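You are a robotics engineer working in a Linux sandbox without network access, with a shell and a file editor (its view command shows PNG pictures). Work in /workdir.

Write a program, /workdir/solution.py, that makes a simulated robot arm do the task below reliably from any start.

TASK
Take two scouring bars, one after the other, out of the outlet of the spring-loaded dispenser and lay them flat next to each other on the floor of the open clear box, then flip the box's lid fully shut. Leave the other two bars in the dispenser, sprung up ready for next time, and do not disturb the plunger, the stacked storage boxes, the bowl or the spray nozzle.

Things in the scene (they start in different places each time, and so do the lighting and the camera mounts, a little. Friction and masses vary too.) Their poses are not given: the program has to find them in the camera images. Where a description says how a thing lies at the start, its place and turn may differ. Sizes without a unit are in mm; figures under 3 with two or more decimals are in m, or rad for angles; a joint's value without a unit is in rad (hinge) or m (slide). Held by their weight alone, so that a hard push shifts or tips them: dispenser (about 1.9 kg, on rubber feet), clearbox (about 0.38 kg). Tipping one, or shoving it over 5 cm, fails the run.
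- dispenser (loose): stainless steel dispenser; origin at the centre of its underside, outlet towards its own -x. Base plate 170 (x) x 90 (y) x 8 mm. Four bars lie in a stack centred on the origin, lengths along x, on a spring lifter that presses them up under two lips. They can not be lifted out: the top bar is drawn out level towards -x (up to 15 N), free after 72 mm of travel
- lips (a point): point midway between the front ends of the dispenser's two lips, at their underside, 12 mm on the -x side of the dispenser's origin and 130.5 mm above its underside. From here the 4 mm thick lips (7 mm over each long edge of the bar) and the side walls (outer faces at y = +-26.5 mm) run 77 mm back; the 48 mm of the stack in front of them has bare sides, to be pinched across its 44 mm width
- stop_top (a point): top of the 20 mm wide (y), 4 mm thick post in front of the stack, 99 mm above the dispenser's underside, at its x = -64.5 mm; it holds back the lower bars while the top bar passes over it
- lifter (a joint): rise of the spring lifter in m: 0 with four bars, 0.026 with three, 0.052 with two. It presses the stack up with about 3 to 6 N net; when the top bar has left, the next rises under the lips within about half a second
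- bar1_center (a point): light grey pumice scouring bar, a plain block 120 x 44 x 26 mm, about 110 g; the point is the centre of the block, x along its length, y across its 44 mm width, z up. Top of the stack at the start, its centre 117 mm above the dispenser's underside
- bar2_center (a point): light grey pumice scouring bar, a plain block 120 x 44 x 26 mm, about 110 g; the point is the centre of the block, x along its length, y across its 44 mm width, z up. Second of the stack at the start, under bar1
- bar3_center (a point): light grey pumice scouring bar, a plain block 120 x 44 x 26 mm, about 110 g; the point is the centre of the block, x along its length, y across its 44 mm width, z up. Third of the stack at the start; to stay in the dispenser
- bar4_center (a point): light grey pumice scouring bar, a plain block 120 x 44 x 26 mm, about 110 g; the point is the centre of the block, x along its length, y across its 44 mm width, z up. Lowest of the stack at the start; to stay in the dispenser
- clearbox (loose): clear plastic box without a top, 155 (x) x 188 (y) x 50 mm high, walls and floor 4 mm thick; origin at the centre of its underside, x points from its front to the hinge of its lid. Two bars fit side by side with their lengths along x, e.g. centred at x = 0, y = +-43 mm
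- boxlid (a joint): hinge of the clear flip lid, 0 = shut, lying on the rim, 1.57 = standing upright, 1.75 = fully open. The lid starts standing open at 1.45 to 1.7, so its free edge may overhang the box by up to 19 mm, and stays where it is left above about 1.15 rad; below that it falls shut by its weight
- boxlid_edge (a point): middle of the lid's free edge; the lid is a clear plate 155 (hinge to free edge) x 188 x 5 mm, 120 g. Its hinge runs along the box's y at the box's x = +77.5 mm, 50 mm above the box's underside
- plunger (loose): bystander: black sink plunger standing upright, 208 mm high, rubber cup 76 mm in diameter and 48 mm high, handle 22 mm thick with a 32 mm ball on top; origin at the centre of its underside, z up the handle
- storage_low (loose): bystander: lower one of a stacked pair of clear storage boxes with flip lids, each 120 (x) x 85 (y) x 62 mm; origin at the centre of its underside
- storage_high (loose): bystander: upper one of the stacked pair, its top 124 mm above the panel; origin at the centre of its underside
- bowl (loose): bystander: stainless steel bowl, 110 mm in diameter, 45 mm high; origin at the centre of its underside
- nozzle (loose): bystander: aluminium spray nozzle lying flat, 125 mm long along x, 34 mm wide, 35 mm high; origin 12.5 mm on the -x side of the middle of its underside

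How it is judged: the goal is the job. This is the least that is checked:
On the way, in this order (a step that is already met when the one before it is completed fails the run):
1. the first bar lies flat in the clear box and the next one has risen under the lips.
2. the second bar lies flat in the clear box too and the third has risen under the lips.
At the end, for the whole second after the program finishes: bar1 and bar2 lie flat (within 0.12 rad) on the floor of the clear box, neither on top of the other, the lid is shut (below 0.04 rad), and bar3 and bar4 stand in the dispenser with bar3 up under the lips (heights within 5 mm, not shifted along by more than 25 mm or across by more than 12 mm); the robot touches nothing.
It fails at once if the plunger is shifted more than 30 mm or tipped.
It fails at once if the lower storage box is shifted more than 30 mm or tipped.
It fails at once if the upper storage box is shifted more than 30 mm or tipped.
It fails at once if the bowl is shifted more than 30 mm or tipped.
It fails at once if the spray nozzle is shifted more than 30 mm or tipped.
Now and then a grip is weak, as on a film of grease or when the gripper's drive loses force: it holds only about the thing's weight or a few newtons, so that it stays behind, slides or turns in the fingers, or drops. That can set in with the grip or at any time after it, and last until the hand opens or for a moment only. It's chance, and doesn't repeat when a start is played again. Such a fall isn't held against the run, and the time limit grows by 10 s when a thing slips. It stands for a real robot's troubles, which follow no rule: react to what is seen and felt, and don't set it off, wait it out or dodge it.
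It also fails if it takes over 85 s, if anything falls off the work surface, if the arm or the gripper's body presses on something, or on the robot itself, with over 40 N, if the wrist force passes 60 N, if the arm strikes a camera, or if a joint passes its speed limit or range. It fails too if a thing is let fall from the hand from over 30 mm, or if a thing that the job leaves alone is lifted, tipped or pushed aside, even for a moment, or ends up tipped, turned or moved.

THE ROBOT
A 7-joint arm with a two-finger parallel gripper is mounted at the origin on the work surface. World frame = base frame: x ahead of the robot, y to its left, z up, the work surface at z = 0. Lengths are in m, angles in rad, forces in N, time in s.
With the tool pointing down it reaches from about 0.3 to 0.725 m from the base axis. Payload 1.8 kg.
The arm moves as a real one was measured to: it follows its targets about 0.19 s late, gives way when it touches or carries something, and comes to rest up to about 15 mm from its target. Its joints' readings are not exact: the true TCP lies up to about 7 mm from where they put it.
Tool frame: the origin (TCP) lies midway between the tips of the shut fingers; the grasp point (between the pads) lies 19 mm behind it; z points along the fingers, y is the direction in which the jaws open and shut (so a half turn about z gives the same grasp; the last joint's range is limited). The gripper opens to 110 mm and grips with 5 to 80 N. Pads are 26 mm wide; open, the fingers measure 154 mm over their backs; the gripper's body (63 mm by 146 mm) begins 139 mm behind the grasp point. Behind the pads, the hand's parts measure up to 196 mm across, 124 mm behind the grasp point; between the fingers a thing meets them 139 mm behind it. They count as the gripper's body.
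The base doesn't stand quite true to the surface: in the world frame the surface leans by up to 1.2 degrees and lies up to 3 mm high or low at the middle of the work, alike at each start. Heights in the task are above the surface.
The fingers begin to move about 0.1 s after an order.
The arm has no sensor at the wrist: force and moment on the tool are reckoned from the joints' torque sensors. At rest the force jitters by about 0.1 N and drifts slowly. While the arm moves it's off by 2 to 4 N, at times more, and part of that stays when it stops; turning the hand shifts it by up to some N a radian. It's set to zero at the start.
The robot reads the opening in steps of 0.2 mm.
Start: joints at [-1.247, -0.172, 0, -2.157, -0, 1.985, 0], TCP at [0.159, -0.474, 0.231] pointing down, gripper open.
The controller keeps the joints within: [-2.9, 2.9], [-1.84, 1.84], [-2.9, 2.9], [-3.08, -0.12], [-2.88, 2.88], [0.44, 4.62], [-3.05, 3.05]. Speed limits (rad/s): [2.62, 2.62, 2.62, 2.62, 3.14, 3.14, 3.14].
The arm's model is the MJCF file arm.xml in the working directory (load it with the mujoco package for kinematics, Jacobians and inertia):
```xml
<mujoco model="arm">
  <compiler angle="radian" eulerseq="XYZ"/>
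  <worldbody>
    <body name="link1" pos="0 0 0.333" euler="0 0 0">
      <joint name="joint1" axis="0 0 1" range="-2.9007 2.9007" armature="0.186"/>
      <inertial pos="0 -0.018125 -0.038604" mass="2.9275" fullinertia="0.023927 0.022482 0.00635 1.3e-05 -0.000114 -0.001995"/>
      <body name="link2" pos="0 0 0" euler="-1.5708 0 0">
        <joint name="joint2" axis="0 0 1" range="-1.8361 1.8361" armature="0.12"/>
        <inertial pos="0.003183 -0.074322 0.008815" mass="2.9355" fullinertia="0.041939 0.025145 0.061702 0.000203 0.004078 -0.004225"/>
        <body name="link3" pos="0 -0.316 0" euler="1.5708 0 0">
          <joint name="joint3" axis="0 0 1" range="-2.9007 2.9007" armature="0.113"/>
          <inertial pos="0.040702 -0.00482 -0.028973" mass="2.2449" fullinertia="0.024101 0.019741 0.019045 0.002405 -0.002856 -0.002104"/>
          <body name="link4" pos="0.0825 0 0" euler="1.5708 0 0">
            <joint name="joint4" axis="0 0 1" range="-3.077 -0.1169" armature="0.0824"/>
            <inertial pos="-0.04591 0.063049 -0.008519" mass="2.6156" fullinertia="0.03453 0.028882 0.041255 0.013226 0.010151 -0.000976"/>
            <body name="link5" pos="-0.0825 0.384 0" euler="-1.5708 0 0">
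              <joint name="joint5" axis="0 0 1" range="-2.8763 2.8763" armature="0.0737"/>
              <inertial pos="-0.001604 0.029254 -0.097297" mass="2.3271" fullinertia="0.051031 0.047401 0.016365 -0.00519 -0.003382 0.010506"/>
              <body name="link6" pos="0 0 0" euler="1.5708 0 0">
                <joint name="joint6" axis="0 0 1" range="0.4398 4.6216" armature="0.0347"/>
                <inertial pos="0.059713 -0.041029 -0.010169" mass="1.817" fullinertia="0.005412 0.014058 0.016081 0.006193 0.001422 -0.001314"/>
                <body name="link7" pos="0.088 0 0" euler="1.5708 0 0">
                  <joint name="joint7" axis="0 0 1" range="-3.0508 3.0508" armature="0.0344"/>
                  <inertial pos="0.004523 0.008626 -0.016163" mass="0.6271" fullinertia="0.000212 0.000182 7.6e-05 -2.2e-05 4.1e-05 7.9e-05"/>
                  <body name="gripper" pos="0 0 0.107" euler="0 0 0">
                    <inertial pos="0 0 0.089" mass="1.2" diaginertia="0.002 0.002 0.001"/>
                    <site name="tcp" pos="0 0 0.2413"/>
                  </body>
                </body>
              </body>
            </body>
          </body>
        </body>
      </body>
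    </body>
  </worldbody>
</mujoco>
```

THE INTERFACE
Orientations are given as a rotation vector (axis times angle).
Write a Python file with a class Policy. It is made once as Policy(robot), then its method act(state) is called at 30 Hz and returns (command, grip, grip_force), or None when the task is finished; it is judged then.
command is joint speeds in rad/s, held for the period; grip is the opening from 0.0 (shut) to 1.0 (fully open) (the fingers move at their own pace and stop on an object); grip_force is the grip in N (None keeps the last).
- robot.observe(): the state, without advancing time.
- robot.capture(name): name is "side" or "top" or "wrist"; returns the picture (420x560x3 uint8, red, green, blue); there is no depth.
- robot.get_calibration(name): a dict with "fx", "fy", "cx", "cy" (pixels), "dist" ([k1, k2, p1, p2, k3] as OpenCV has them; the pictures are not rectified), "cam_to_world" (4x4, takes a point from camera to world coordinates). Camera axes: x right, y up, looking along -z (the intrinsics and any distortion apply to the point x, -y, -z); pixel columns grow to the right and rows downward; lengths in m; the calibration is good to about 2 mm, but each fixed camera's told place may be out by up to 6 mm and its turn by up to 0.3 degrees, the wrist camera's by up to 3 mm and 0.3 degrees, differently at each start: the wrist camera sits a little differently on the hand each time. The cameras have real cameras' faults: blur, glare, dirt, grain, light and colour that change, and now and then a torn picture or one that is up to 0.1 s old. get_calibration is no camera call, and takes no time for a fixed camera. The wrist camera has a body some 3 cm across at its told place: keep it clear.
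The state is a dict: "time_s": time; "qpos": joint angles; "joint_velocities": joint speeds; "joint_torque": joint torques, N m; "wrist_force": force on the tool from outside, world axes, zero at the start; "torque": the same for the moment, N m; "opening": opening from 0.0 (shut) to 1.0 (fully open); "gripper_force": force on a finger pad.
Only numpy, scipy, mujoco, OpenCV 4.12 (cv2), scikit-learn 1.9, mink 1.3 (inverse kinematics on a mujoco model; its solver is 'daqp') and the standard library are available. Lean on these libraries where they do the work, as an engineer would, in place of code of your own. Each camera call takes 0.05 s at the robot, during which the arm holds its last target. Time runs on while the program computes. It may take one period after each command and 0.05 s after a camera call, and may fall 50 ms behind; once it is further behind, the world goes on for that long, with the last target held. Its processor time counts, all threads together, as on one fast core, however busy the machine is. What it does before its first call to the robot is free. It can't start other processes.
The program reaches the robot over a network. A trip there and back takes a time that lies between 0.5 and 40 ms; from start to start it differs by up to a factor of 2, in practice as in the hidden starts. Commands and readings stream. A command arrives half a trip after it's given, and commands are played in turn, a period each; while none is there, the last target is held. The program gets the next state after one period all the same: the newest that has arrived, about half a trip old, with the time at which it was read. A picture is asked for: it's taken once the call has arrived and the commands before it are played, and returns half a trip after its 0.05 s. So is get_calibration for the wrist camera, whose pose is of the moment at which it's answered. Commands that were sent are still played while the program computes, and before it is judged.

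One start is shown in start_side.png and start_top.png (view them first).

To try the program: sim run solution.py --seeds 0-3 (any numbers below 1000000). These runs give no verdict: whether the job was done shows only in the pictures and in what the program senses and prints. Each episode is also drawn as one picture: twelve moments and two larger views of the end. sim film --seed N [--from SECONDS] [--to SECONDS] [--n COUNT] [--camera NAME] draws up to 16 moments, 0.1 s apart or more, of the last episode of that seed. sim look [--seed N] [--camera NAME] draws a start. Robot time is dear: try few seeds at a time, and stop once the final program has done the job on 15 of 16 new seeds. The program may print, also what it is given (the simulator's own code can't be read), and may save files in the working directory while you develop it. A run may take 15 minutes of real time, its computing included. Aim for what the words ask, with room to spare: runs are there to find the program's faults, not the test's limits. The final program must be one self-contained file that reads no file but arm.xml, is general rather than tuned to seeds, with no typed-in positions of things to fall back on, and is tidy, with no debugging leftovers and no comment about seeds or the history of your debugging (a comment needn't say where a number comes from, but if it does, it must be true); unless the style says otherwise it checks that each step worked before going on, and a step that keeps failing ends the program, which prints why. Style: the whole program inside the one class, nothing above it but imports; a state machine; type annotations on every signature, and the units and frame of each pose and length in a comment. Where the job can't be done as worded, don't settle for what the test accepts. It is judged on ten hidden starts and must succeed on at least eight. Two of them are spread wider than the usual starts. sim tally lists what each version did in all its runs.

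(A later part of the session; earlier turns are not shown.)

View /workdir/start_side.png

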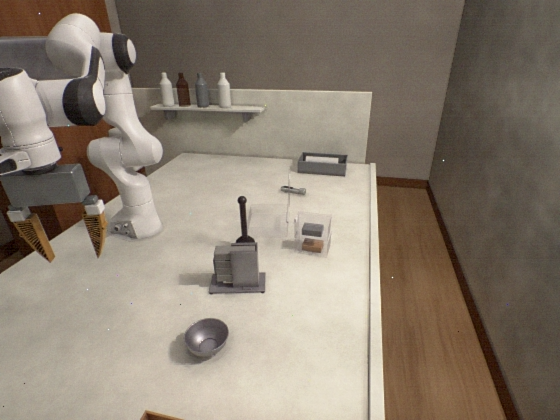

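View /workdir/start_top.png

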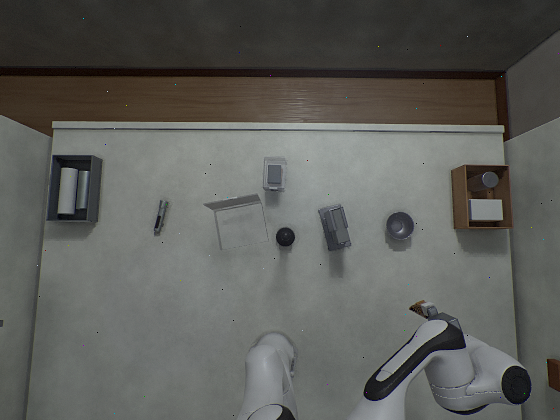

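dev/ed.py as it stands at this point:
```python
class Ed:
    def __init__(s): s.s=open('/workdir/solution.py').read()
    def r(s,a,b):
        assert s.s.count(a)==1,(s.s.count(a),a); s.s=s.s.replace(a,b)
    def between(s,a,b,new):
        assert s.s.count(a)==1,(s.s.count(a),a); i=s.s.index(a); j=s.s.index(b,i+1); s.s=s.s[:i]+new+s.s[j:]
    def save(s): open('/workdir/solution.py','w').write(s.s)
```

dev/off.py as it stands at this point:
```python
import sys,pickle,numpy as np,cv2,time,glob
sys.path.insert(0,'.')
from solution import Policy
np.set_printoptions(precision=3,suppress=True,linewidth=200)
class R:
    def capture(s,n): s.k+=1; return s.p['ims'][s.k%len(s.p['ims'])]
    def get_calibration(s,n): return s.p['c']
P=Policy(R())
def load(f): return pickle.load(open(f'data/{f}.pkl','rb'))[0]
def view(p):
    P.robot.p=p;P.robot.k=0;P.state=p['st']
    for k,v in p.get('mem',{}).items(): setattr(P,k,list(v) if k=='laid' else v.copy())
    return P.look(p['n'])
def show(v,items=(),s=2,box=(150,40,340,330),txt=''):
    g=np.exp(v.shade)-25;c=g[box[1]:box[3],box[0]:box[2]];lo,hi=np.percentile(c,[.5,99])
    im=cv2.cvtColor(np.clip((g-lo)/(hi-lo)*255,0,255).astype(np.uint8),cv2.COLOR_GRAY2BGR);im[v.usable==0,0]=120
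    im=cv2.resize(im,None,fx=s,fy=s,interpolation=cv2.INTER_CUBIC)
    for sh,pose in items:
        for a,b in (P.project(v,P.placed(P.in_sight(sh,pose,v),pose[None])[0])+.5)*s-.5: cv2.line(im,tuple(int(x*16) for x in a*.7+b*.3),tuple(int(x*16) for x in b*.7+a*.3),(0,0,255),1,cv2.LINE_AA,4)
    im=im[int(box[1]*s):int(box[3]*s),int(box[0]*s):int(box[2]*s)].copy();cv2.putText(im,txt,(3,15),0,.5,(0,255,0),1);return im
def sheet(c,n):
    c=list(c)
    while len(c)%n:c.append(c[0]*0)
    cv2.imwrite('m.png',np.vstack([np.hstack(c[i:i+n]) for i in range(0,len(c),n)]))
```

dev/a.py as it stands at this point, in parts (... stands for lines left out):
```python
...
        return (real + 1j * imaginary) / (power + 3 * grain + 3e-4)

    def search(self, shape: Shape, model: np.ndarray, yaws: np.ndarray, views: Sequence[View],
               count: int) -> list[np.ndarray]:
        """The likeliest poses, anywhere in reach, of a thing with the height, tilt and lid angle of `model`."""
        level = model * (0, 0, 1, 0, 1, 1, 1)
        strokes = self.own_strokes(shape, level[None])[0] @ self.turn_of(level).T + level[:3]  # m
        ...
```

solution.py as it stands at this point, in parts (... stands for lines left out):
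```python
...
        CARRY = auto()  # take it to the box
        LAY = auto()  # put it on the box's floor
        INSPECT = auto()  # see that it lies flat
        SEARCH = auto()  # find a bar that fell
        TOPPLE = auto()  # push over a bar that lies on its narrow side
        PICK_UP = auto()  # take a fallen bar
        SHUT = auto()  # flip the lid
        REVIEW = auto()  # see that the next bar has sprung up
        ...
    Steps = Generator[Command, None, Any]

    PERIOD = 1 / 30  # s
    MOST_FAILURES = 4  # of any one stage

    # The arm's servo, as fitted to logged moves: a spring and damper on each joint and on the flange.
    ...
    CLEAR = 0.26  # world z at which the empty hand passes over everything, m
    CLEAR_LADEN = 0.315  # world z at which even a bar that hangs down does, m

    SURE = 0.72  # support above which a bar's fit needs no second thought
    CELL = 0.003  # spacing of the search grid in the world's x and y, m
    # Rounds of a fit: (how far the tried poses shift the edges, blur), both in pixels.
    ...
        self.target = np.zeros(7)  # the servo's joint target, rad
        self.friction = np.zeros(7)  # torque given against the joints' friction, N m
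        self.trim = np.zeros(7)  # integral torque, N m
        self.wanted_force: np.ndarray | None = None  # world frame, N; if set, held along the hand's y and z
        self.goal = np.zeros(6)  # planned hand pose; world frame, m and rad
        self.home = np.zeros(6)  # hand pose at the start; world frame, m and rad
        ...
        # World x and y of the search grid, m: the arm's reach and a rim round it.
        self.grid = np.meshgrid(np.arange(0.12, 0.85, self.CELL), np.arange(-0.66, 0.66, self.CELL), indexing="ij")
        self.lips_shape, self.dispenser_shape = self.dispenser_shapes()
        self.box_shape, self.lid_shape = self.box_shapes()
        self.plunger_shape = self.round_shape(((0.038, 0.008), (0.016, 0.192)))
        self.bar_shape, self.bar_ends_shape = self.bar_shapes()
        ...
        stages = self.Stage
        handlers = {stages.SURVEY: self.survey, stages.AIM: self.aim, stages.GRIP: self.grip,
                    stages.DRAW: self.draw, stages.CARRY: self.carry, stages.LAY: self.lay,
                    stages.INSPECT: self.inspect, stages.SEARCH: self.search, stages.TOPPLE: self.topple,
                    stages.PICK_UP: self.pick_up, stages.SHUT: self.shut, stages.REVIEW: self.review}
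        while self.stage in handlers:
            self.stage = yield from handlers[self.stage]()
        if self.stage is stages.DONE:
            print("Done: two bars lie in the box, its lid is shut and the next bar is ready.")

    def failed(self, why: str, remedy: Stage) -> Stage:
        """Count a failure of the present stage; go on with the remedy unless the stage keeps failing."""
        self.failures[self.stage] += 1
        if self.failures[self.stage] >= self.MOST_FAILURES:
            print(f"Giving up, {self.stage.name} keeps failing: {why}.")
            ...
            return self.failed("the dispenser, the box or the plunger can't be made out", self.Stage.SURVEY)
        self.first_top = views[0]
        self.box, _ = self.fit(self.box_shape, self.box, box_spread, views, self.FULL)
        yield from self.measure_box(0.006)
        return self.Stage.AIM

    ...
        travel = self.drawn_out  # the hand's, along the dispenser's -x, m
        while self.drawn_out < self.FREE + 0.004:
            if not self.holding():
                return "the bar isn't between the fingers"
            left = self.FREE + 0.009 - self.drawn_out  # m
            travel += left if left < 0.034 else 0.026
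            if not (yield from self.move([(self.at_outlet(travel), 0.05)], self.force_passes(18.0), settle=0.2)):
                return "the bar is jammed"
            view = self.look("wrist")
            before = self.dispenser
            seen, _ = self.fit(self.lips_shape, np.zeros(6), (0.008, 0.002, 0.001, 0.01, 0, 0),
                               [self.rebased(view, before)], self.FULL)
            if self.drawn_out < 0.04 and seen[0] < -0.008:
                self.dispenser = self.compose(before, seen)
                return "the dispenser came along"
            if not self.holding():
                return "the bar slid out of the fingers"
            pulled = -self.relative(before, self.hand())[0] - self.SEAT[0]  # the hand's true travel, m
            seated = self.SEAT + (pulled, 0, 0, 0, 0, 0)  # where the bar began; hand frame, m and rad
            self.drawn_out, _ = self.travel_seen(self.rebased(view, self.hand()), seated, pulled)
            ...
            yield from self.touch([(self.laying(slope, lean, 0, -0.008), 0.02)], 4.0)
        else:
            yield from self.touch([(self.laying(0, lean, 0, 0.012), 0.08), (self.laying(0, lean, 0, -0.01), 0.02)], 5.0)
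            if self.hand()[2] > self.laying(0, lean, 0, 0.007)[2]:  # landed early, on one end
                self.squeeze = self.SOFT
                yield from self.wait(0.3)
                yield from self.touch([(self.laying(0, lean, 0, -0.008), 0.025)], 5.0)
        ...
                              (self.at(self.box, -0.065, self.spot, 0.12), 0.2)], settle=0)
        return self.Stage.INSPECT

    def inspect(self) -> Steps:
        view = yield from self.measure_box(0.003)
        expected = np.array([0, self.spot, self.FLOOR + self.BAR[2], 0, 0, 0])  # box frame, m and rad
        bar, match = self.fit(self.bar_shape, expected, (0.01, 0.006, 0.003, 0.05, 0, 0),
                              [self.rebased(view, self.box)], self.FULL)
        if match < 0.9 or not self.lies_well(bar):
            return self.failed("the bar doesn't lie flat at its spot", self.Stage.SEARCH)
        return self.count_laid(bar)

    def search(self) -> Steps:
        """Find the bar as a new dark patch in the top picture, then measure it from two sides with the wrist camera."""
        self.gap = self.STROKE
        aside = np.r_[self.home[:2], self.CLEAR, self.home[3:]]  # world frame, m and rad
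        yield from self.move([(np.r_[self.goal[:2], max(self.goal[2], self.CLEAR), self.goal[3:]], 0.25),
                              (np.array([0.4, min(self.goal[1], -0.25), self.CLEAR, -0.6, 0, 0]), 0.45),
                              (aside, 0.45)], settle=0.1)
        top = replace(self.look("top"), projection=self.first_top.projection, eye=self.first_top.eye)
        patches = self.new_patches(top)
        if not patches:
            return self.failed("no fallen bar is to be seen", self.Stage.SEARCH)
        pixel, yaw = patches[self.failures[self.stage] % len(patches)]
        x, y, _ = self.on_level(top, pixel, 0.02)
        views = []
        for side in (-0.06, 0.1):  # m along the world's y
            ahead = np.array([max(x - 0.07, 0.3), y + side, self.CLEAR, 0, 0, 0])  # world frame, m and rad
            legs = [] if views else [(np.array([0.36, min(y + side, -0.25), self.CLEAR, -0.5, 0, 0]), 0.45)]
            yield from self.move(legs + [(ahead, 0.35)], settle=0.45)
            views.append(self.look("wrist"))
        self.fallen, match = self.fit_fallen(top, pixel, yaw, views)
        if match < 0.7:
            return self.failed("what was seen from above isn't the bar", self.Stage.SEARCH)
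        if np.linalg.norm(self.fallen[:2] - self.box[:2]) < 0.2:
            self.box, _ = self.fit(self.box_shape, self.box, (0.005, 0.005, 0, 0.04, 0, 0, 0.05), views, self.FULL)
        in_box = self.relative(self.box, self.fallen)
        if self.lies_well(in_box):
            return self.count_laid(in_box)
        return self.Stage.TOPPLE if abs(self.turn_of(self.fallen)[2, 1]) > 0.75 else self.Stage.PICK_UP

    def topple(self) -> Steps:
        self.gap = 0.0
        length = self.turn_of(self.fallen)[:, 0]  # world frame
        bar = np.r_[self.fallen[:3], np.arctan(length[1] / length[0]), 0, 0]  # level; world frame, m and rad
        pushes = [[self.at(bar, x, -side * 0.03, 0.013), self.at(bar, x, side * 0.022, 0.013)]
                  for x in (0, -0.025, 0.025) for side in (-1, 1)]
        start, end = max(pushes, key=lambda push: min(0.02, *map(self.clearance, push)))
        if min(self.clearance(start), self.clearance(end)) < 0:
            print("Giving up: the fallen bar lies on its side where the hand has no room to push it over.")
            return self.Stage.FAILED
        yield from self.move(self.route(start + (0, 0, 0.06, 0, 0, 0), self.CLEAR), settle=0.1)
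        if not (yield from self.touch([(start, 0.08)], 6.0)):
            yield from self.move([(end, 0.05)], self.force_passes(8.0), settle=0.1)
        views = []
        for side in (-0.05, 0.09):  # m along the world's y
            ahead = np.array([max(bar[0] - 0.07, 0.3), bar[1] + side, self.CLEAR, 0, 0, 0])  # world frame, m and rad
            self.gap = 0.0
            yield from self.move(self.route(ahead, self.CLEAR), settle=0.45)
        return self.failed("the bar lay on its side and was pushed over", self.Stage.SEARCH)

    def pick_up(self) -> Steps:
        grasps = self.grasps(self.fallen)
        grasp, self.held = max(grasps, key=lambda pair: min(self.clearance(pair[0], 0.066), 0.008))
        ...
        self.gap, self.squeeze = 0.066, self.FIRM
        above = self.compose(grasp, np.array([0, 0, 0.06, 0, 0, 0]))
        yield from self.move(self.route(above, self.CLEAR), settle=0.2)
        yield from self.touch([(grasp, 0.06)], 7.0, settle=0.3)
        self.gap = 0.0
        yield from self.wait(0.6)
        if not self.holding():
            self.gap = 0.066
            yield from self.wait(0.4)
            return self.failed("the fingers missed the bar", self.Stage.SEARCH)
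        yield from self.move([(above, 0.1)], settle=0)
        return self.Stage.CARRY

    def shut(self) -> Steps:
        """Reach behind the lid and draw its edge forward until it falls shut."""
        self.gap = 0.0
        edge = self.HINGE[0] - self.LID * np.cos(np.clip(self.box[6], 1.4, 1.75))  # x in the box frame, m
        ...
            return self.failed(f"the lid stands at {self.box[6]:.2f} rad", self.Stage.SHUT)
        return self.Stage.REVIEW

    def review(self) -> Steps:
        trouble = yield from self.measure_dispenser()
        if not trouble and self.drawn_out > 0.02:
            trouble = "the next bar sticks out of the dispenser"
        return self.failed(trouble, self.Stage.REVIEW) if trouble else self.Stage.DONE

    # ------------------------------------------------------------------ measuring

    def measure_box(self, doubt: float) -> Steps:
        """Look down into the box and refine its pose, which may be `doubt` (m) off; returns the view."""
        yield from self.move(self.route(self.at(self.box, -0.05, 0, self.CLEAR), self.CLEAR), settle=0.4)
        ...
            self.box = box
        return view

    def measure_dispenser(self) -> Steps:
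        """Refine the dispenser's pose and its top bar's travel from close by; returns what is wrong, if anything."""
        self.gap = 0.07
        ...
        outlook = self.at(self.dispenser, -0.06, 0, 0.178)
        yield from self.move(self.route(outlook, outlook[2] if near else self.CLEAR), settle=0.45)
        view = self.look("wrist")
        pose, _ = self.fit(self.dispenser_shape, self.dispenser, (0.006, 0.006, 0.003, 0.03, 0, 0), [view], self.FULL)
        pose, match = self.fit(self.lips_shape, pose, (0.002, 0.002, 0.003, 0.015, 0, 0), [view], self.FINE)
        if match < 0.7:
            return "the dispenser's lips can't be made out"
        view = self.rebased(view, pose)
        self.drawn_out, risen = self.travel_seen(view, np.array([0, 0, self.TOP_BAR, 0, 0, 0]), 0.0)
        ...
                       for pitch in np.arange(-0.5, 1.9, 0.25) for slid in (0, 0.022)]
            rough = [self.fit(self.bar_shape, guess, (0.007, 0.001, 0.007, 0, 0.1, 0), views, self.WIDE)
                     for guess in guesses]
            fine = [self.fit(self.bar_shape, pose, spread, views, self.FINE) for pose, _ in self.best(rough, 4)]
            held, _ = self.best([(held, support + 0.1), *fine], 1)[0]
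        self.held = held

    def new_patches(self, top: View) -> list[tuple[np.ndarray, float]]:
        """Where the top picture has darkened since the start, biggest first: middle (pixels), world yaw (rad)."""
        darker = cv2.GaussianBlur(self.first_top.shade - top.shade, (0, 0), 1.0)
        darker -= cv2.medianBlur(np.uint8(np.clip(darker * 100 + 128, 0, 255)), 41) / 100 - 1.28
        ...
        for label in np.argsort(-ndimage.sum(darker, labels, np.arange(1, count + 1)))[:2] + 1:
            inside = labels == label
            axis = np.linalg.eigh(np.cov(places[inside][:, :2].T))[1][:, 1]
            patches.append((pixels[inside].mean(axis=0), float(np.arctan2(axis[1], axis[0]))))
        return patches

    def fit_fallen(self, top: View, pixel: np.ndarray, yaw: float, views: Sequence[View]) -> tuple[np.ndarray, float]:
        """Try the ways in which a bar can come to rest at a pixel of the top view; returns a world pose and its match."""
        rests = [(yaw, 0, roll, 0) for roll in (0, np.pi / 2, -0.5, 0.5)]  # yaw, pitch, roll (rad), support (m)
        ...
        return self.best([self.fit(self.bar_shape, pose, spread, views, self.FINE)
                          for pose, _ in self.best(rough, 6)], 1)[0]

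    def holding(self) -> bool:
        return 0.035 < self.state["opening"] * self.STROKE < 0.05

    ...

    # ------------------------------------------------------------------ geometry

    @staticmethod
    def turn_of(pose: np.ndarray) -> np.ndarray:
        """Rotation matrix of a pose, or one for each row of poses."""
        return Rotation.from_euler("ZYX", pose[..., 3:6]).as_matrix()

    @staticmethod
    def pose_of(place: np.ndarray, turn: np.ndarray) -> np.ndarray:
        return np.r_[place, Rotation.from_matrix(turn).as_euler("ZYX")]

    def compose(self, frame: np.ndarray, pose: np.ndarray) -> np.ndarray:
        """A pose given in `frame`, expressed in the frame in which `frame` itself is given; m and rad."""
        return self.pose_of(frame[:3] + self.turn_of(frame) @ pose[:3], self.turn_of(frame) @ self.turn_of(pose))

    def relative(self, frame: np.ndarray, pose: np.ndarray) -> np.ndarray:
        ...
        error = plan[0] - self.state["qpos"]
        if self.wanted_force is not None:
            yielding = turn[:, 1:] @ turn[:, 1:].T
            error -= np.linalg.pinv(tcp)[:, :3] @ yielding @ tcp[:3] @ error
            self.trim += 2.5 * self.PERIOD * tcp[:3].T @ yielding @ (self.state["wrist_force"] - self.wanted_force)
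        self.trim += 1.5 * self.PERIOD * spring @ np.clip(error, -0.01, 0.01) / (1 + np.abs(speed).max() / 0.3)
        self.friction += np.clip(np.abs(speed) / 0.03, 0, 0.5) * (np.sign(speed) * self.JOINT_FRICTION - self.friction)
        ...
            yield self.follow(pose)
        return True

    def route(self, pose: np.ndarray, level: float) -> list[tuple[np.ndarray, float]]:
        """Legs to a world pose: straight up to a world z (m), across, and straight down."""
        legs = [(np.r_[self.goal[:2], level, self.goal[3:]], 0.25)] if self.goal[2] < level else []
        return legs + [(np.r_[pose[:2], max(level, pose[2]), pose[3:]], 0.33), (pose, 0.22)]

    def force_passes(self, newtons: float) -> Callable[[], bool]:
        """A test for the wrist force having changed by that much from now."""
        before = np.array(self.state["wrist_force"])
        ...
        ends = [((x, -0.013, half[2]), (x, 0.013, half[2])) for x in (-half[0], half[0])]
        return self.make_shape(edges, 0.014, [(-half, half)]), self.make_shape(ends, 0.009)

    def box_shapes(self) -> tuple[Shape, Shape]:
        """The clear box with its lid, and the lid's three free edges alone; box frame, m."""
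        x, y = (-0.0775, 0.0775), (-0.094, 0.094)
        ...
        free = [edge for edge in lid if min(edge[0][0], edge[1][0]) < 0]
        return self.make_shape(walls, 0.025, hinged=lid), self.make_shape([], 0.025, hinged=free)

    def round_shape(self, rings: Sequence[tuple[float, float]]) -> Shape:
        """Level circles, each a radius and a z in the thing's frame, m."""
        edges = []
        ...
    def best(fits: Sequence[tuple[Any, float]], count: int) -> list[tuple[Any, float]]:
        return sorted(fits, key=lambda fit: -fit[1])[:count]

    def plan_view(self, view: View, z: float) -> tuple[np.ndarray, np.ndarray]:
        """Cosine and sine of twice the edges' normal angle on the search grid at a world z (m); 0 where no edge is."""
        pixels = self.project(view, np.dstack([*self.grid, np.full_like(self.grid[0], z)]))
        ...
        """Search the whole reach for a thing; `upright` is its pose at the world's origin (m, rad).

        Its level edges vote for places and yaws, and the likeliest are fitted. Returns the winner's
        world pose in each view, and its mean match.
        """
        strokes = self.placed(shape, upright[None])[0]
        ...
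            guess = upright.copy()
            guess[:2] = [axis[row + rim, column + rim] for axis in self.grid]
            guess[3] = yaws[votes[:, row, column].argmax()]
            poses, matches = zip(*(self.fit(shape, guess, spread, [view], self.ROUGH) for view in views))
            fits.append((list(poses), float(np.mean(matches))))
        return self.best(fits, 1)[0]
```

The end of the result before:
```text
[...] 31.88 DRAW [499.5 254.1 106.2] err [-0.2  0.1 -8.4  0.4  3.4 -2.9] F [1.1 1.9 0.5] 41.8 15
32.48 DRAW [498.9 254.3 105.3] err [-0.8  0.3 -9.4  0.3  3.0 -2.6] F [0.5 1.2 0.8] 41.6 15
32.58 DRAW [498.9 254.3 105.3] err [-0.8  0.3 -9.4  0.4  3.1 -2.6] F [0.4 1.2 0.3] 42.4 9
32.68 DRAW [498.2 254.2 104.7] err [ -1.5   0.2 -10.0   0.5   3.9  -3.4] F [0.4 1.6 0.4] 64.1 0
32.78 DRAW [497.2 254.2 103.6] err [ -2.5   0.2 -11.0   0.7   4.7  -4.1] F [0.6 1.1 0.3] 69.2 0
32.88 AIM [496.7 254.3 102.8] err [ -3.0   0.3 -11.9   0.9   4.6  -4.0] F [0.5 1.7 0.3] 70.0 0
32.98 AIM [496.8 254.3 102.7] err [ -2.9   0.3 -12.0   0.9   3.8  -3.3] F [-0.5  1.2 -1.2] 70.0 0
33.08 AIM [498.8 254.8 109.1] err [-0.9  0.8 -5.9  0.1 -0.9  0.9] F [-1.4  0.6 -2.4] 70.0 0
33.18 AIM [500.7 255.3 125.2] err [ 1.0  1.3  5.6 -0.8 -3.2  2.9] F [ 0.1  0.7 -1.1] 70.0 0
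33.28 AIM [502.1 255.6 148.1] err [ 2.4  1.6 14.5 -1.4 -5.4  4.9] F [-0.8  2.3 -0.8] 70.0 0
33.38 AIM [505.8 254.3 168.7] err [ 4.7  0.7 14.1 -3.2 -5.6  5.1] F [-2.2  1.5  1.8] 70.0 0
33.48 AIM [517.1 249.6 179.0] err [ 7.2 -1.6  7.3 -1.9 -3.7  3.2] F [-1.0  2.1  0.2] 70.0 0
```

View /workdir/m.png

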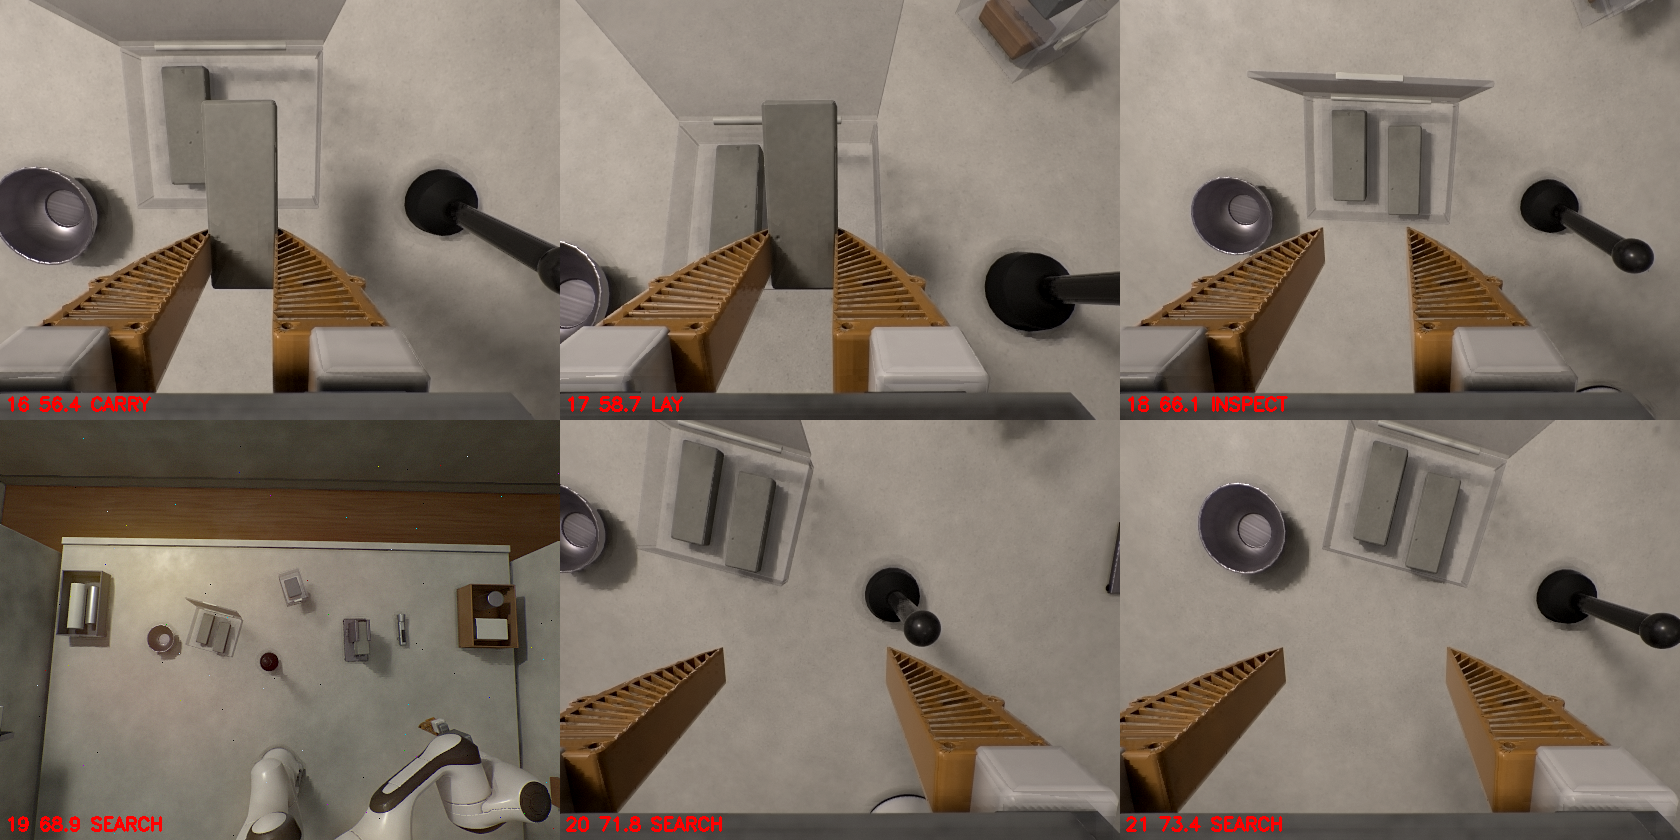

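```bash
cd /workdir; cat > dev/e2.py <<'E'
from ed import Ed
e=Ed()
e.r('''            error -= np.linalg.pinv(tcp)[:, :3] @ yielding @ tcp[:3] @ error
''','')
e.r("# world frame, N; if set, held along the hand's y and z","# world frame, N; if set, the hand yields towards it in its y and z")
e.r("        SEARCH = auto()  # find a bar that fell\n","        SEARCH = auto()  # find a bar that fell\n        EXAMINE = auto()  # measure how it lies\n")
e.between("stages.INSPECT: self.inspect","        while self.stage","""stages.INSPECT: self.inspect, stages.SEARCH: self.search, stages.EXAMINE: self.examine,
                    stages.TOPPLE: self.topple, stages.PICK_UP: self.pick_up, stages.SHUT: self.shut,
                    stages.REVIEW: self.review}
""")
e.r('''                return "the bar isn't between the fingers"
''','''                return "the bar isn't between the fingers"
            if self.state["gripper_force"] < self.FIRM / 2 and self.drawn_out < self.FREE - 0.006:
                return "the grip has gone weak"
''')
e.r('''            before = self.dispenser
            seen, _''','''            seen, _''')
e.r("[self.rebased(view, before)]","[self.rebased(view, self.dispenser)]")
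e.r("self.compose(before, seen)","self.compose(self.dispenser, seen)")
e.r("self.relative(before, self.hand())","self.relative(self.dispenser, self.hand())")
e.r('''            if self.hand()[2] > self.laying(0, lean, 0, 0.007)[2]:  # landed early, on one end
''','''            early = self.hand()[2] - self.laying(0, lean, 0, 0)[2]  # m
            if early < 0.007:
                self.box[2] += early
            else:  # it landed on one end
''')
e.between("    def inspect","    def pick_up",'''    def inspect(self) -> Steps:
        view = yield from self.measure_box((0.003, 0.003, 0, 0.025, 0, 0, 0.04))
        expected = np.array([0, self.spot, self.FLOOR + self.BAR[2], 0, 0, 0])  # box frame, m and rad
        bar, support = self.fit(self.bar_shape, expected, (0.01, 0.006, 0.002, 0.05, 0, 0),
                                [self.rebased(view, self.box)], self.FULL)
        if support < self.SURE or not self.lies_well(bar):
            self.fallen = self.compose(self.box, bar)
            return self.failed("the bar doesn't seem to lie flat at its spot", self.Stage.EXAMINE)
        return self.count_laid(bar)

    def search(self) -> Steps:
        """Take the arm aside and find the bar as a new dark patch in the top picture."""
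        aside = np.r_[self.home[:2], self.CLEAR, self.home[3:]]  # world frame, m and rad
        yield from self.move(self.route(aside, self.CLEAR, 0.5), settle=0)
        self.gap = self.STROKE
        top = replace(self.look("top"), projection=self.first_top.projection, eye=self.first_top.eye)
        patches = self.new_patches(top)
        if not patches:
            return self.failed("no fallen bar is to be seen", self.Stage.SEARCH)
        self.fallen = patches[self.failures[self.Stage.EXAMINE] % len(patches)]
        return self.Stage.EXAMINE

    def examine(self) -> Steps:
        views = []
        for side in sorted((-0.06, 0.1), key=lambda side: abs(self.fallen[1] + side - self.goal[1])):  # world y, m
            outlook = np.array([max(self.fallen[0] - 0.06, 0.28), self.fallen[1] + side, self.CLEAR, 0, 0, 0])  # world
            yield from self.move(self.route(outlook, self.CLEAR, 0.45), settle=0.1)
            self.gap = self.STROKE
            yield from self.wait(0.35)
            views.append(self.look("wrist"))
        self.fallen, support = self.fit_fallen(views)
        if support < 0.45:
            return self.failed("no bar is seen there", self.Stage.SEARCH)
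        if np.linalg.norm(self.fallen[:2] - self.box[:2]) < 0.2:
            self.box, _ = self.fit(self.box_shape, self.box, (0.005, 0.005, 0, 0.04, 0, 0, 0.05), views, self.FULL)
        in_box = self.relative(self.box, self.fallen)
        if self.lies_well(in_box):
            return self.count_laid(in_box)
        return self.Stage.TOPPLE if abs(self.turn_of(self.fallen)[2, 1]) > 0.75 else self.Stage.PICK_UP

    def topple(self) -> Steps:
        self.gap = 0.0
        length = self.turn_of(self.fallen)[:, 0]  # world frame
        bar = np.r_[self.fallen[:3], np.arctan(length[1] / length[0]), 0, 0]  # level; world frame, m and rad
        pushes = [(self.at(bar, x, -side * 0.03, 0.014), self.at(bar, x, side * 0.018, 0.014),
                   self.at(bar, 0, side * 0.035, -0.009)) for x in (0, -0.025, 0.025) for side in (-1, 1)]
        start, end, landing = max(pushes, key=lambda push: min(0.03, *map(self.clearance, push)))
        if min(self.clearance(start), self.clearance(end)) < 0:
            print("Giving up: the fallen bar lies on its side where the hand has no room to push it over.")
            return self.Stage.FAILED
        yield from self.move(self.route(start + (0, 0, 0.04, 0, 0, 0), self.CLEAR), settle=0)
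        if not (yield from self.touch([(start, 0.08)], 6.0, settle=0)):
            yield from self.move([(end, 0.06)], self.force_passes(8.0), settle=0.1)
        self.fallen = landing
        return self.failed("the bar lay on its narrow side and was pushed", self.Stage.EXAMINE)

''')
e.r('''"the fingers missed the bar", self.Stage.SEARCH''','''"the fingers missed the bar", self.Stage.EXAMINE''')
e.r('''        yield from self.touch([(grasp, 0.06)], 7.0, settle=0.3)
''','''        if (yield from self.touch([(grasp, 0.07)], 7.0, settle=0.3)):
            yield from self.move([(self.goal + (0, 0, 0.003, 0, 0, 0), 0.05)], settle=0)
''')
e.between('        """Reach behind the lid',"    def review",'''        """Reach behind the lid, draw its edge forward until it falls, and feel that it lies on the rim."""
        edge = self.HINGE[0] - self.LID * np.cos(self.box[6])  # x in the box frame, m
        behind = max(edge + 0.055, 0.125) + 0.01 * self.failures[self.stage]  # x in the box frame, m
        lean = -0.35  # rad; keeps the wrist within reach
        self.gap = 0.0
        yield from self.move([(self.at(self.box, behind, 0, self.CLEAR, lean), 0.28),
                              (self.at(self.box, behind, 0, 0.172, lean), 0.18),
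                              (self.at(self.box, 0.05, 0, 0.172, lean), 0.15),
                              (self.at(self.box, -0.005, 0, 0.155, lean), 0.1),
                              (self.at(self.box, -0.05, 0, 0.155), 0.2)], settle=0)
        felt = yield from self.touch([(self.at(self.box, -0.05, 0, 0.07), 0.12),
                                      (self.at(self.box, -0.05, 0, 0.043), 0.025)], 5.0)
        ajar = self.relative(self.box, self.hand())[2] - 0.055  # m above the top of the shut lid
        yield from self.move([(self.at(self.box, -0.05, 0, self.CLEAR), 0.3)], settle=0)
        if not felt or ajar > 0.005:
            return self.failed("the lid isn't felt on the rim", self.Stage.SHUT)
        return self.Stage.REVIEW

''')
e.r('''    def review(self) -> Steps:
''','''    def review(self) -> Steps:
        if self.state["time_s"] > self.TIME_LIMIT - 6:
            print("No time is left to look at the dispenser again.")
            return self.Stage.DONE
''')
e.r('print("Done: two bars lie in the box, its lid is shut and the next bar is ready.")','print("Done: two bars lie in the box and its lid is shut.")')
e.r("    MOST_FAILURES","    TIME_LIMIT = 85.0  # s\n    MOST_FAILURES")
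e.r("yield from self.measure_box(0.006)","yield from self.measure_box((0.006, 0.006, 0.003, 0.025, 0, 0, 0.04))")
e.between("    def measure_box","    def measure_dispenser",'''    def measure_box(self, spread: Sequence[float]) -> Steps:
        """Look down into the box and refine its pose, which may be off by `spread` (m, rad); returns the view."""
        yield from self.move(self.route(self.at(self.box, -0.05, 0, self.CLEAR), self.CLEAR), settle=0.35)
        view = self.look("wrist")
        box, support = self.best([self.fit(self.box_shape, self.box, spread, [view], self.FULL) for _ in range(2)])
        if support > 0.3:  # glare can wash the clear box out
            self.box = box
        return view

''')
e.between("        pose, _ = self.fit(self.dispenser_shape","            return \"the dispenser's lips",'''        rough = [self.fit(self.dispenser_shape, self.dispenser, (0.006, 0.006, 0.003, 0.03, 0, 0), [view], self.FULL)
                 for _ in range(3)]
        pose, support = self.best([self.fit(self.lips_shape, pose, (0.002, 0.002, 0.003, 0.015, 0, 0), [view], self.FINE)
                                   for pose, _ in rough])
        if support < 0.5:
''')
e.r('''            fine = [self.fit(self.bar_shape, pose, spread, views, self.FINE) for pose, _ in self.best(rough, 4)]
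            held, _ = self.best([(held, support + 0.1), *fine], 1)[0]
        self.held = held
''','''            fine = [self.fit(self.bar_shape, pose, spread, views, self.FINE) for pose, _ in self.ranked(rough)[:4]]
            held, _ = self.best([(held, support + 0.08), *fine])
        if abs(held[4] - self.held[4]) > 0.07 or abs(held[2] - self.held[2]) > 0.006:
            self.held = held
        else:  # less than one picture can tell
            self.held[0] = held[0]
''')
e.r('''list[tuple[np.ndarray, float]]:
        """Where the top picture has darkened since the start, biggest first: middle (pixels), world yaw (rad)."""''','''list[np.ndarray]:
        """Level world poses (m, rad) of the patches where the top picture has darkened, biggest first."""''')
e.r("patches.append((pixels[inside].mean(axis=0), float(np.arctan2(axis[1], axis[0]))))","patches.append(np.r_[places[inside].mean(axis=0), np.arctan2(axis[1], axis[0]), 0, 0])")
e.between("    def fit_fallen","    def holding",'''    def fit_fallen(self, views: Sequence[View]) -> tuple[np.ndarray, float]:
        """Try the ways in which a bar can come to rest where it is thought to be; returns a world pose and its support."""
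        yaw, upright = self.fallen[3], np.pi / 2  # rad
        # Yaw, pitch and roll (world frame, rad), and the height of what the bar rests on (m).
        rests = [(yaw, 0, 0, height) for height in (0.002, 0.03, 0.05, self.LIPS_TOP)]
        rests += [(yaw, 0, roll, 0.002) for roll in (upright, -0.5, 0.5)]
        rests += itertools.product([yaw], (-0.85, -0.45, -0.18, 0.18, 0.45, 0.85), (0, upright), [0.002])
        rests += itertools.product(yaw + np.arange(8) * np.pi / 4, [1.25], [0], [0.002])
        rests += itertools.product(yaw + np.arange(4) * np.pi / 4, [upright], [0], [0.002])
        sight = self.first_top.eye - self.fallen[:3]  # world frame, m
        fits = []
        for *angles, height in rests:
            z = self.box[2] + height + np.abs(self.turn_of(np.r_[0, 0, 0, angles])[2]) @ self.BAR  # world frame, m
            guess = np.r_[self.fallen[:3] + sight * (z - self.fallen[2]) / sight[2], angles]
            leaning = 0.1 * (np.mod(angles[1:], upright) > 0)  # rad
            spread = np.r_[0.012, 0.012, 0.04 * leaning.max(), 0.3 if angles[1] > 1 else 0.12, leaning]  # m, rad
            pose, support = self.fit(self.bar_shape, guess, spread, views, self.WIDE)
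            fits.append(((pose, spread * (0.25, 0.25, 0.5, 0.3, 0.5, 0.5), 0.4 * leaning.max()), support))
        finals = []
        for (pose, spread, handicap), _ in self.ranked(fits)[:6] + [fits[0], fits[4]]:
            pose, support = self.fit(self.bar_shape, pose, spread, views, self.FINE)
            finals.append((pose, support - handicap))
        return self.best(finals)

''')
e.between("    @staticmethod\n    def best","    def plan_view",'''    @staticmethod
    def ranked(fits: Sequence[tuple[Any, float]]) -> list[tuple[Any, float]]:
        return sorted(fits, key=lambda fit: -fit[1])

    def best(self, fits: Sequence[tuple[Any, float]]) -> tuple[Any, float]:
        return self.ranked(fits)[0]

''')
e.r("return self.best(fits, 1)[0]","return self.best(fits)")
e.between("    def route","    def force_passes",'''    def route(self, pose: np.ndarray, level: float, speed: float = 0.35) -> list[tuple[np.ndarray, float]]:
        """Legs to a world pose: straight up to a world z (m), across at a speed (m/s), and straight down."""
        legs = [(np.r_[self.goal[:2], level, self.goal[3:]], 0.28)] if self.goal[2] < level else []
        end = np.r_[pose[:2], max(level, pose[2]), pose[3:]]
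        middle = (np.r_[self.goal[:2], end[2], self.goal[3:]] + end) / 2
        middle[:2] *= max(1.0, min(0.36, *(np.hypot(*p[:2]) for p in (self.goal, end))) / np.hypot(*middle[:2]))
        return legs + [(middle, speed), (end, speed), (pose, 0.25)]  # the middle is kept away from the base

''')
e.between("    def box_shapes","    def round_shape",'''    def clear_box_shape(self) -> Shape:
        """The clear box with its lid; box frame, m."""
        x, y = (-0.0775, 0.0775), (-0.094, 0.094)
        walls = self.block(x, y, (0.002, 0.05)) + self.rectangle((-0.0735, 0.0735), (-0.09, 0.09), 0.05)
        return self.make_shape(walls, 0.025, hinged=self.rectangle(x, y, 0.05) + self.rectangle(x, y, 0.055))

''')
e.r("self.box_shape, self.lid_shape = self.box_shapes()","self.box_shape = self.clear_box_shape()")
e.r("SURE = 0.72","SURE = 0.7")
e.s=e.s.replace("_match","_support").replace("poses, matches = zip","poses, supports = zip").replace("np.mean(matches)","np.mean(supports)").replace("and its mean match","and its mean support")
e.r("box_support) < 0.3","box_support) < 0.25")
e.save()
E
python dev/e2.py; cat > dev/t.py <<'E'
from off import *
D=load('c_3');P.first_top=view(D[0]);top=view(D[19]);print(P.new_patches(top));P.fallen=P.new_patches(top)[0];vs=[view(D[20]),view(D[21])]
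t=time.time();r=P.fit_fallen(vs);print(r,time.time()-t,P.relative(P.box,r[0]))
P.SURE=1
for f,ii in (('c_3',(8,9,16,17)),('b_0',(8,9,16)),('b_1',(8,9,16))):
  D=load(f)
  for i in ii:
    v=view(D[i]);P.held=P.SEAT.copy();b=P.best;P.best=lambda x:(print([(np.round(p[4],2).item(),round(s,2)) for p,s in x]),b(x))[1];P.measure_held(v);P.best=b;print(P.held)
E
OMP_NUM_THREADS=1 python dev/t.py
```

```text
[array([0.476, 0.214, 0.02 , 2.845, 0.   , 0.   ]), array([0.468, 0.306, 0.02 , 1.573, 0.   , 0.   ])]
(array([0.49 , 0.193, 0.016, 2.914, 0.   , 0.   ]), np.float64(0.6187412142753601)) 3.113171339035034 [-0.025 -0.077  0.015 -3.106  0.     0.   ]
[(-0.05, 0.87), (0.13, 0.78), (-0.06, 0.74), (-0.04, 0.79), (0.27, 0.69)]
[0.034 0.    0.005 0.    0.    0.   ]
[(-0.05, 0.88), (0.15, 0.75), (-0.06, 0.77), (0.08, 0.76), (-0.06, 0.74)]
[0.034 0.    0.005 0.    0.    0.   ]
[(-0.01, 0.74), (0.18, 0.71), (-0.06, 0.63), (-0.07, 0.65), (0.33, 0.71)]
[0.034 0.    0.005 0.    0.    0.   ]
[(-0.02, 0.82), (0.17, 0.73), (-0.02, 0.74), (0.08, 0.68), (-0.03, 0.73)]
[0.034 0.    0.005 0.    0.    0.   ]
[(-0.0, 0.84), (0.26, 0.76), (-0.08, 0.74), (-0.0, 0.76), (-0.08, 0.75)]
[0.036 0.    0.005 0.    0.    0.   ]
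[(-0.0, 0.85), (0.14, 0.78), (-0.03, 0.73), (-0.16, 0.64), (0.35, 0.52)]
[0.036 0.    0.005 0.    0.    0.   ]
[(0.01, 0.86), (-0.09, 0.7), (-0.07, 0.72), (0.05, 0.75), (-0.1, 0.72)]
[0.036 0.    0.005 0.    0.    0.   ]
[(0.01, 0.82), (0.02, 0.74), (-0.05, 0.73), (-0.05, 0.72), (0.12, 0.76)]
[0.037 0.    0.005 0.    0.    0.   ]
[(-0.05, 0.89), (0.09, 0.81), (0.02, 0.83), (0.13, 0.79), (0.03, 0.84)]
[0.037 0.    0.005 0.    0.    0.   ]
[(-0.03, 0.93), (-0.05, 0.83), (-0.04, 0.84), (0.06, 0.73), (0.14, 0.78)]
[0.037 0.    0.005 0.    0.    0.   ]
```

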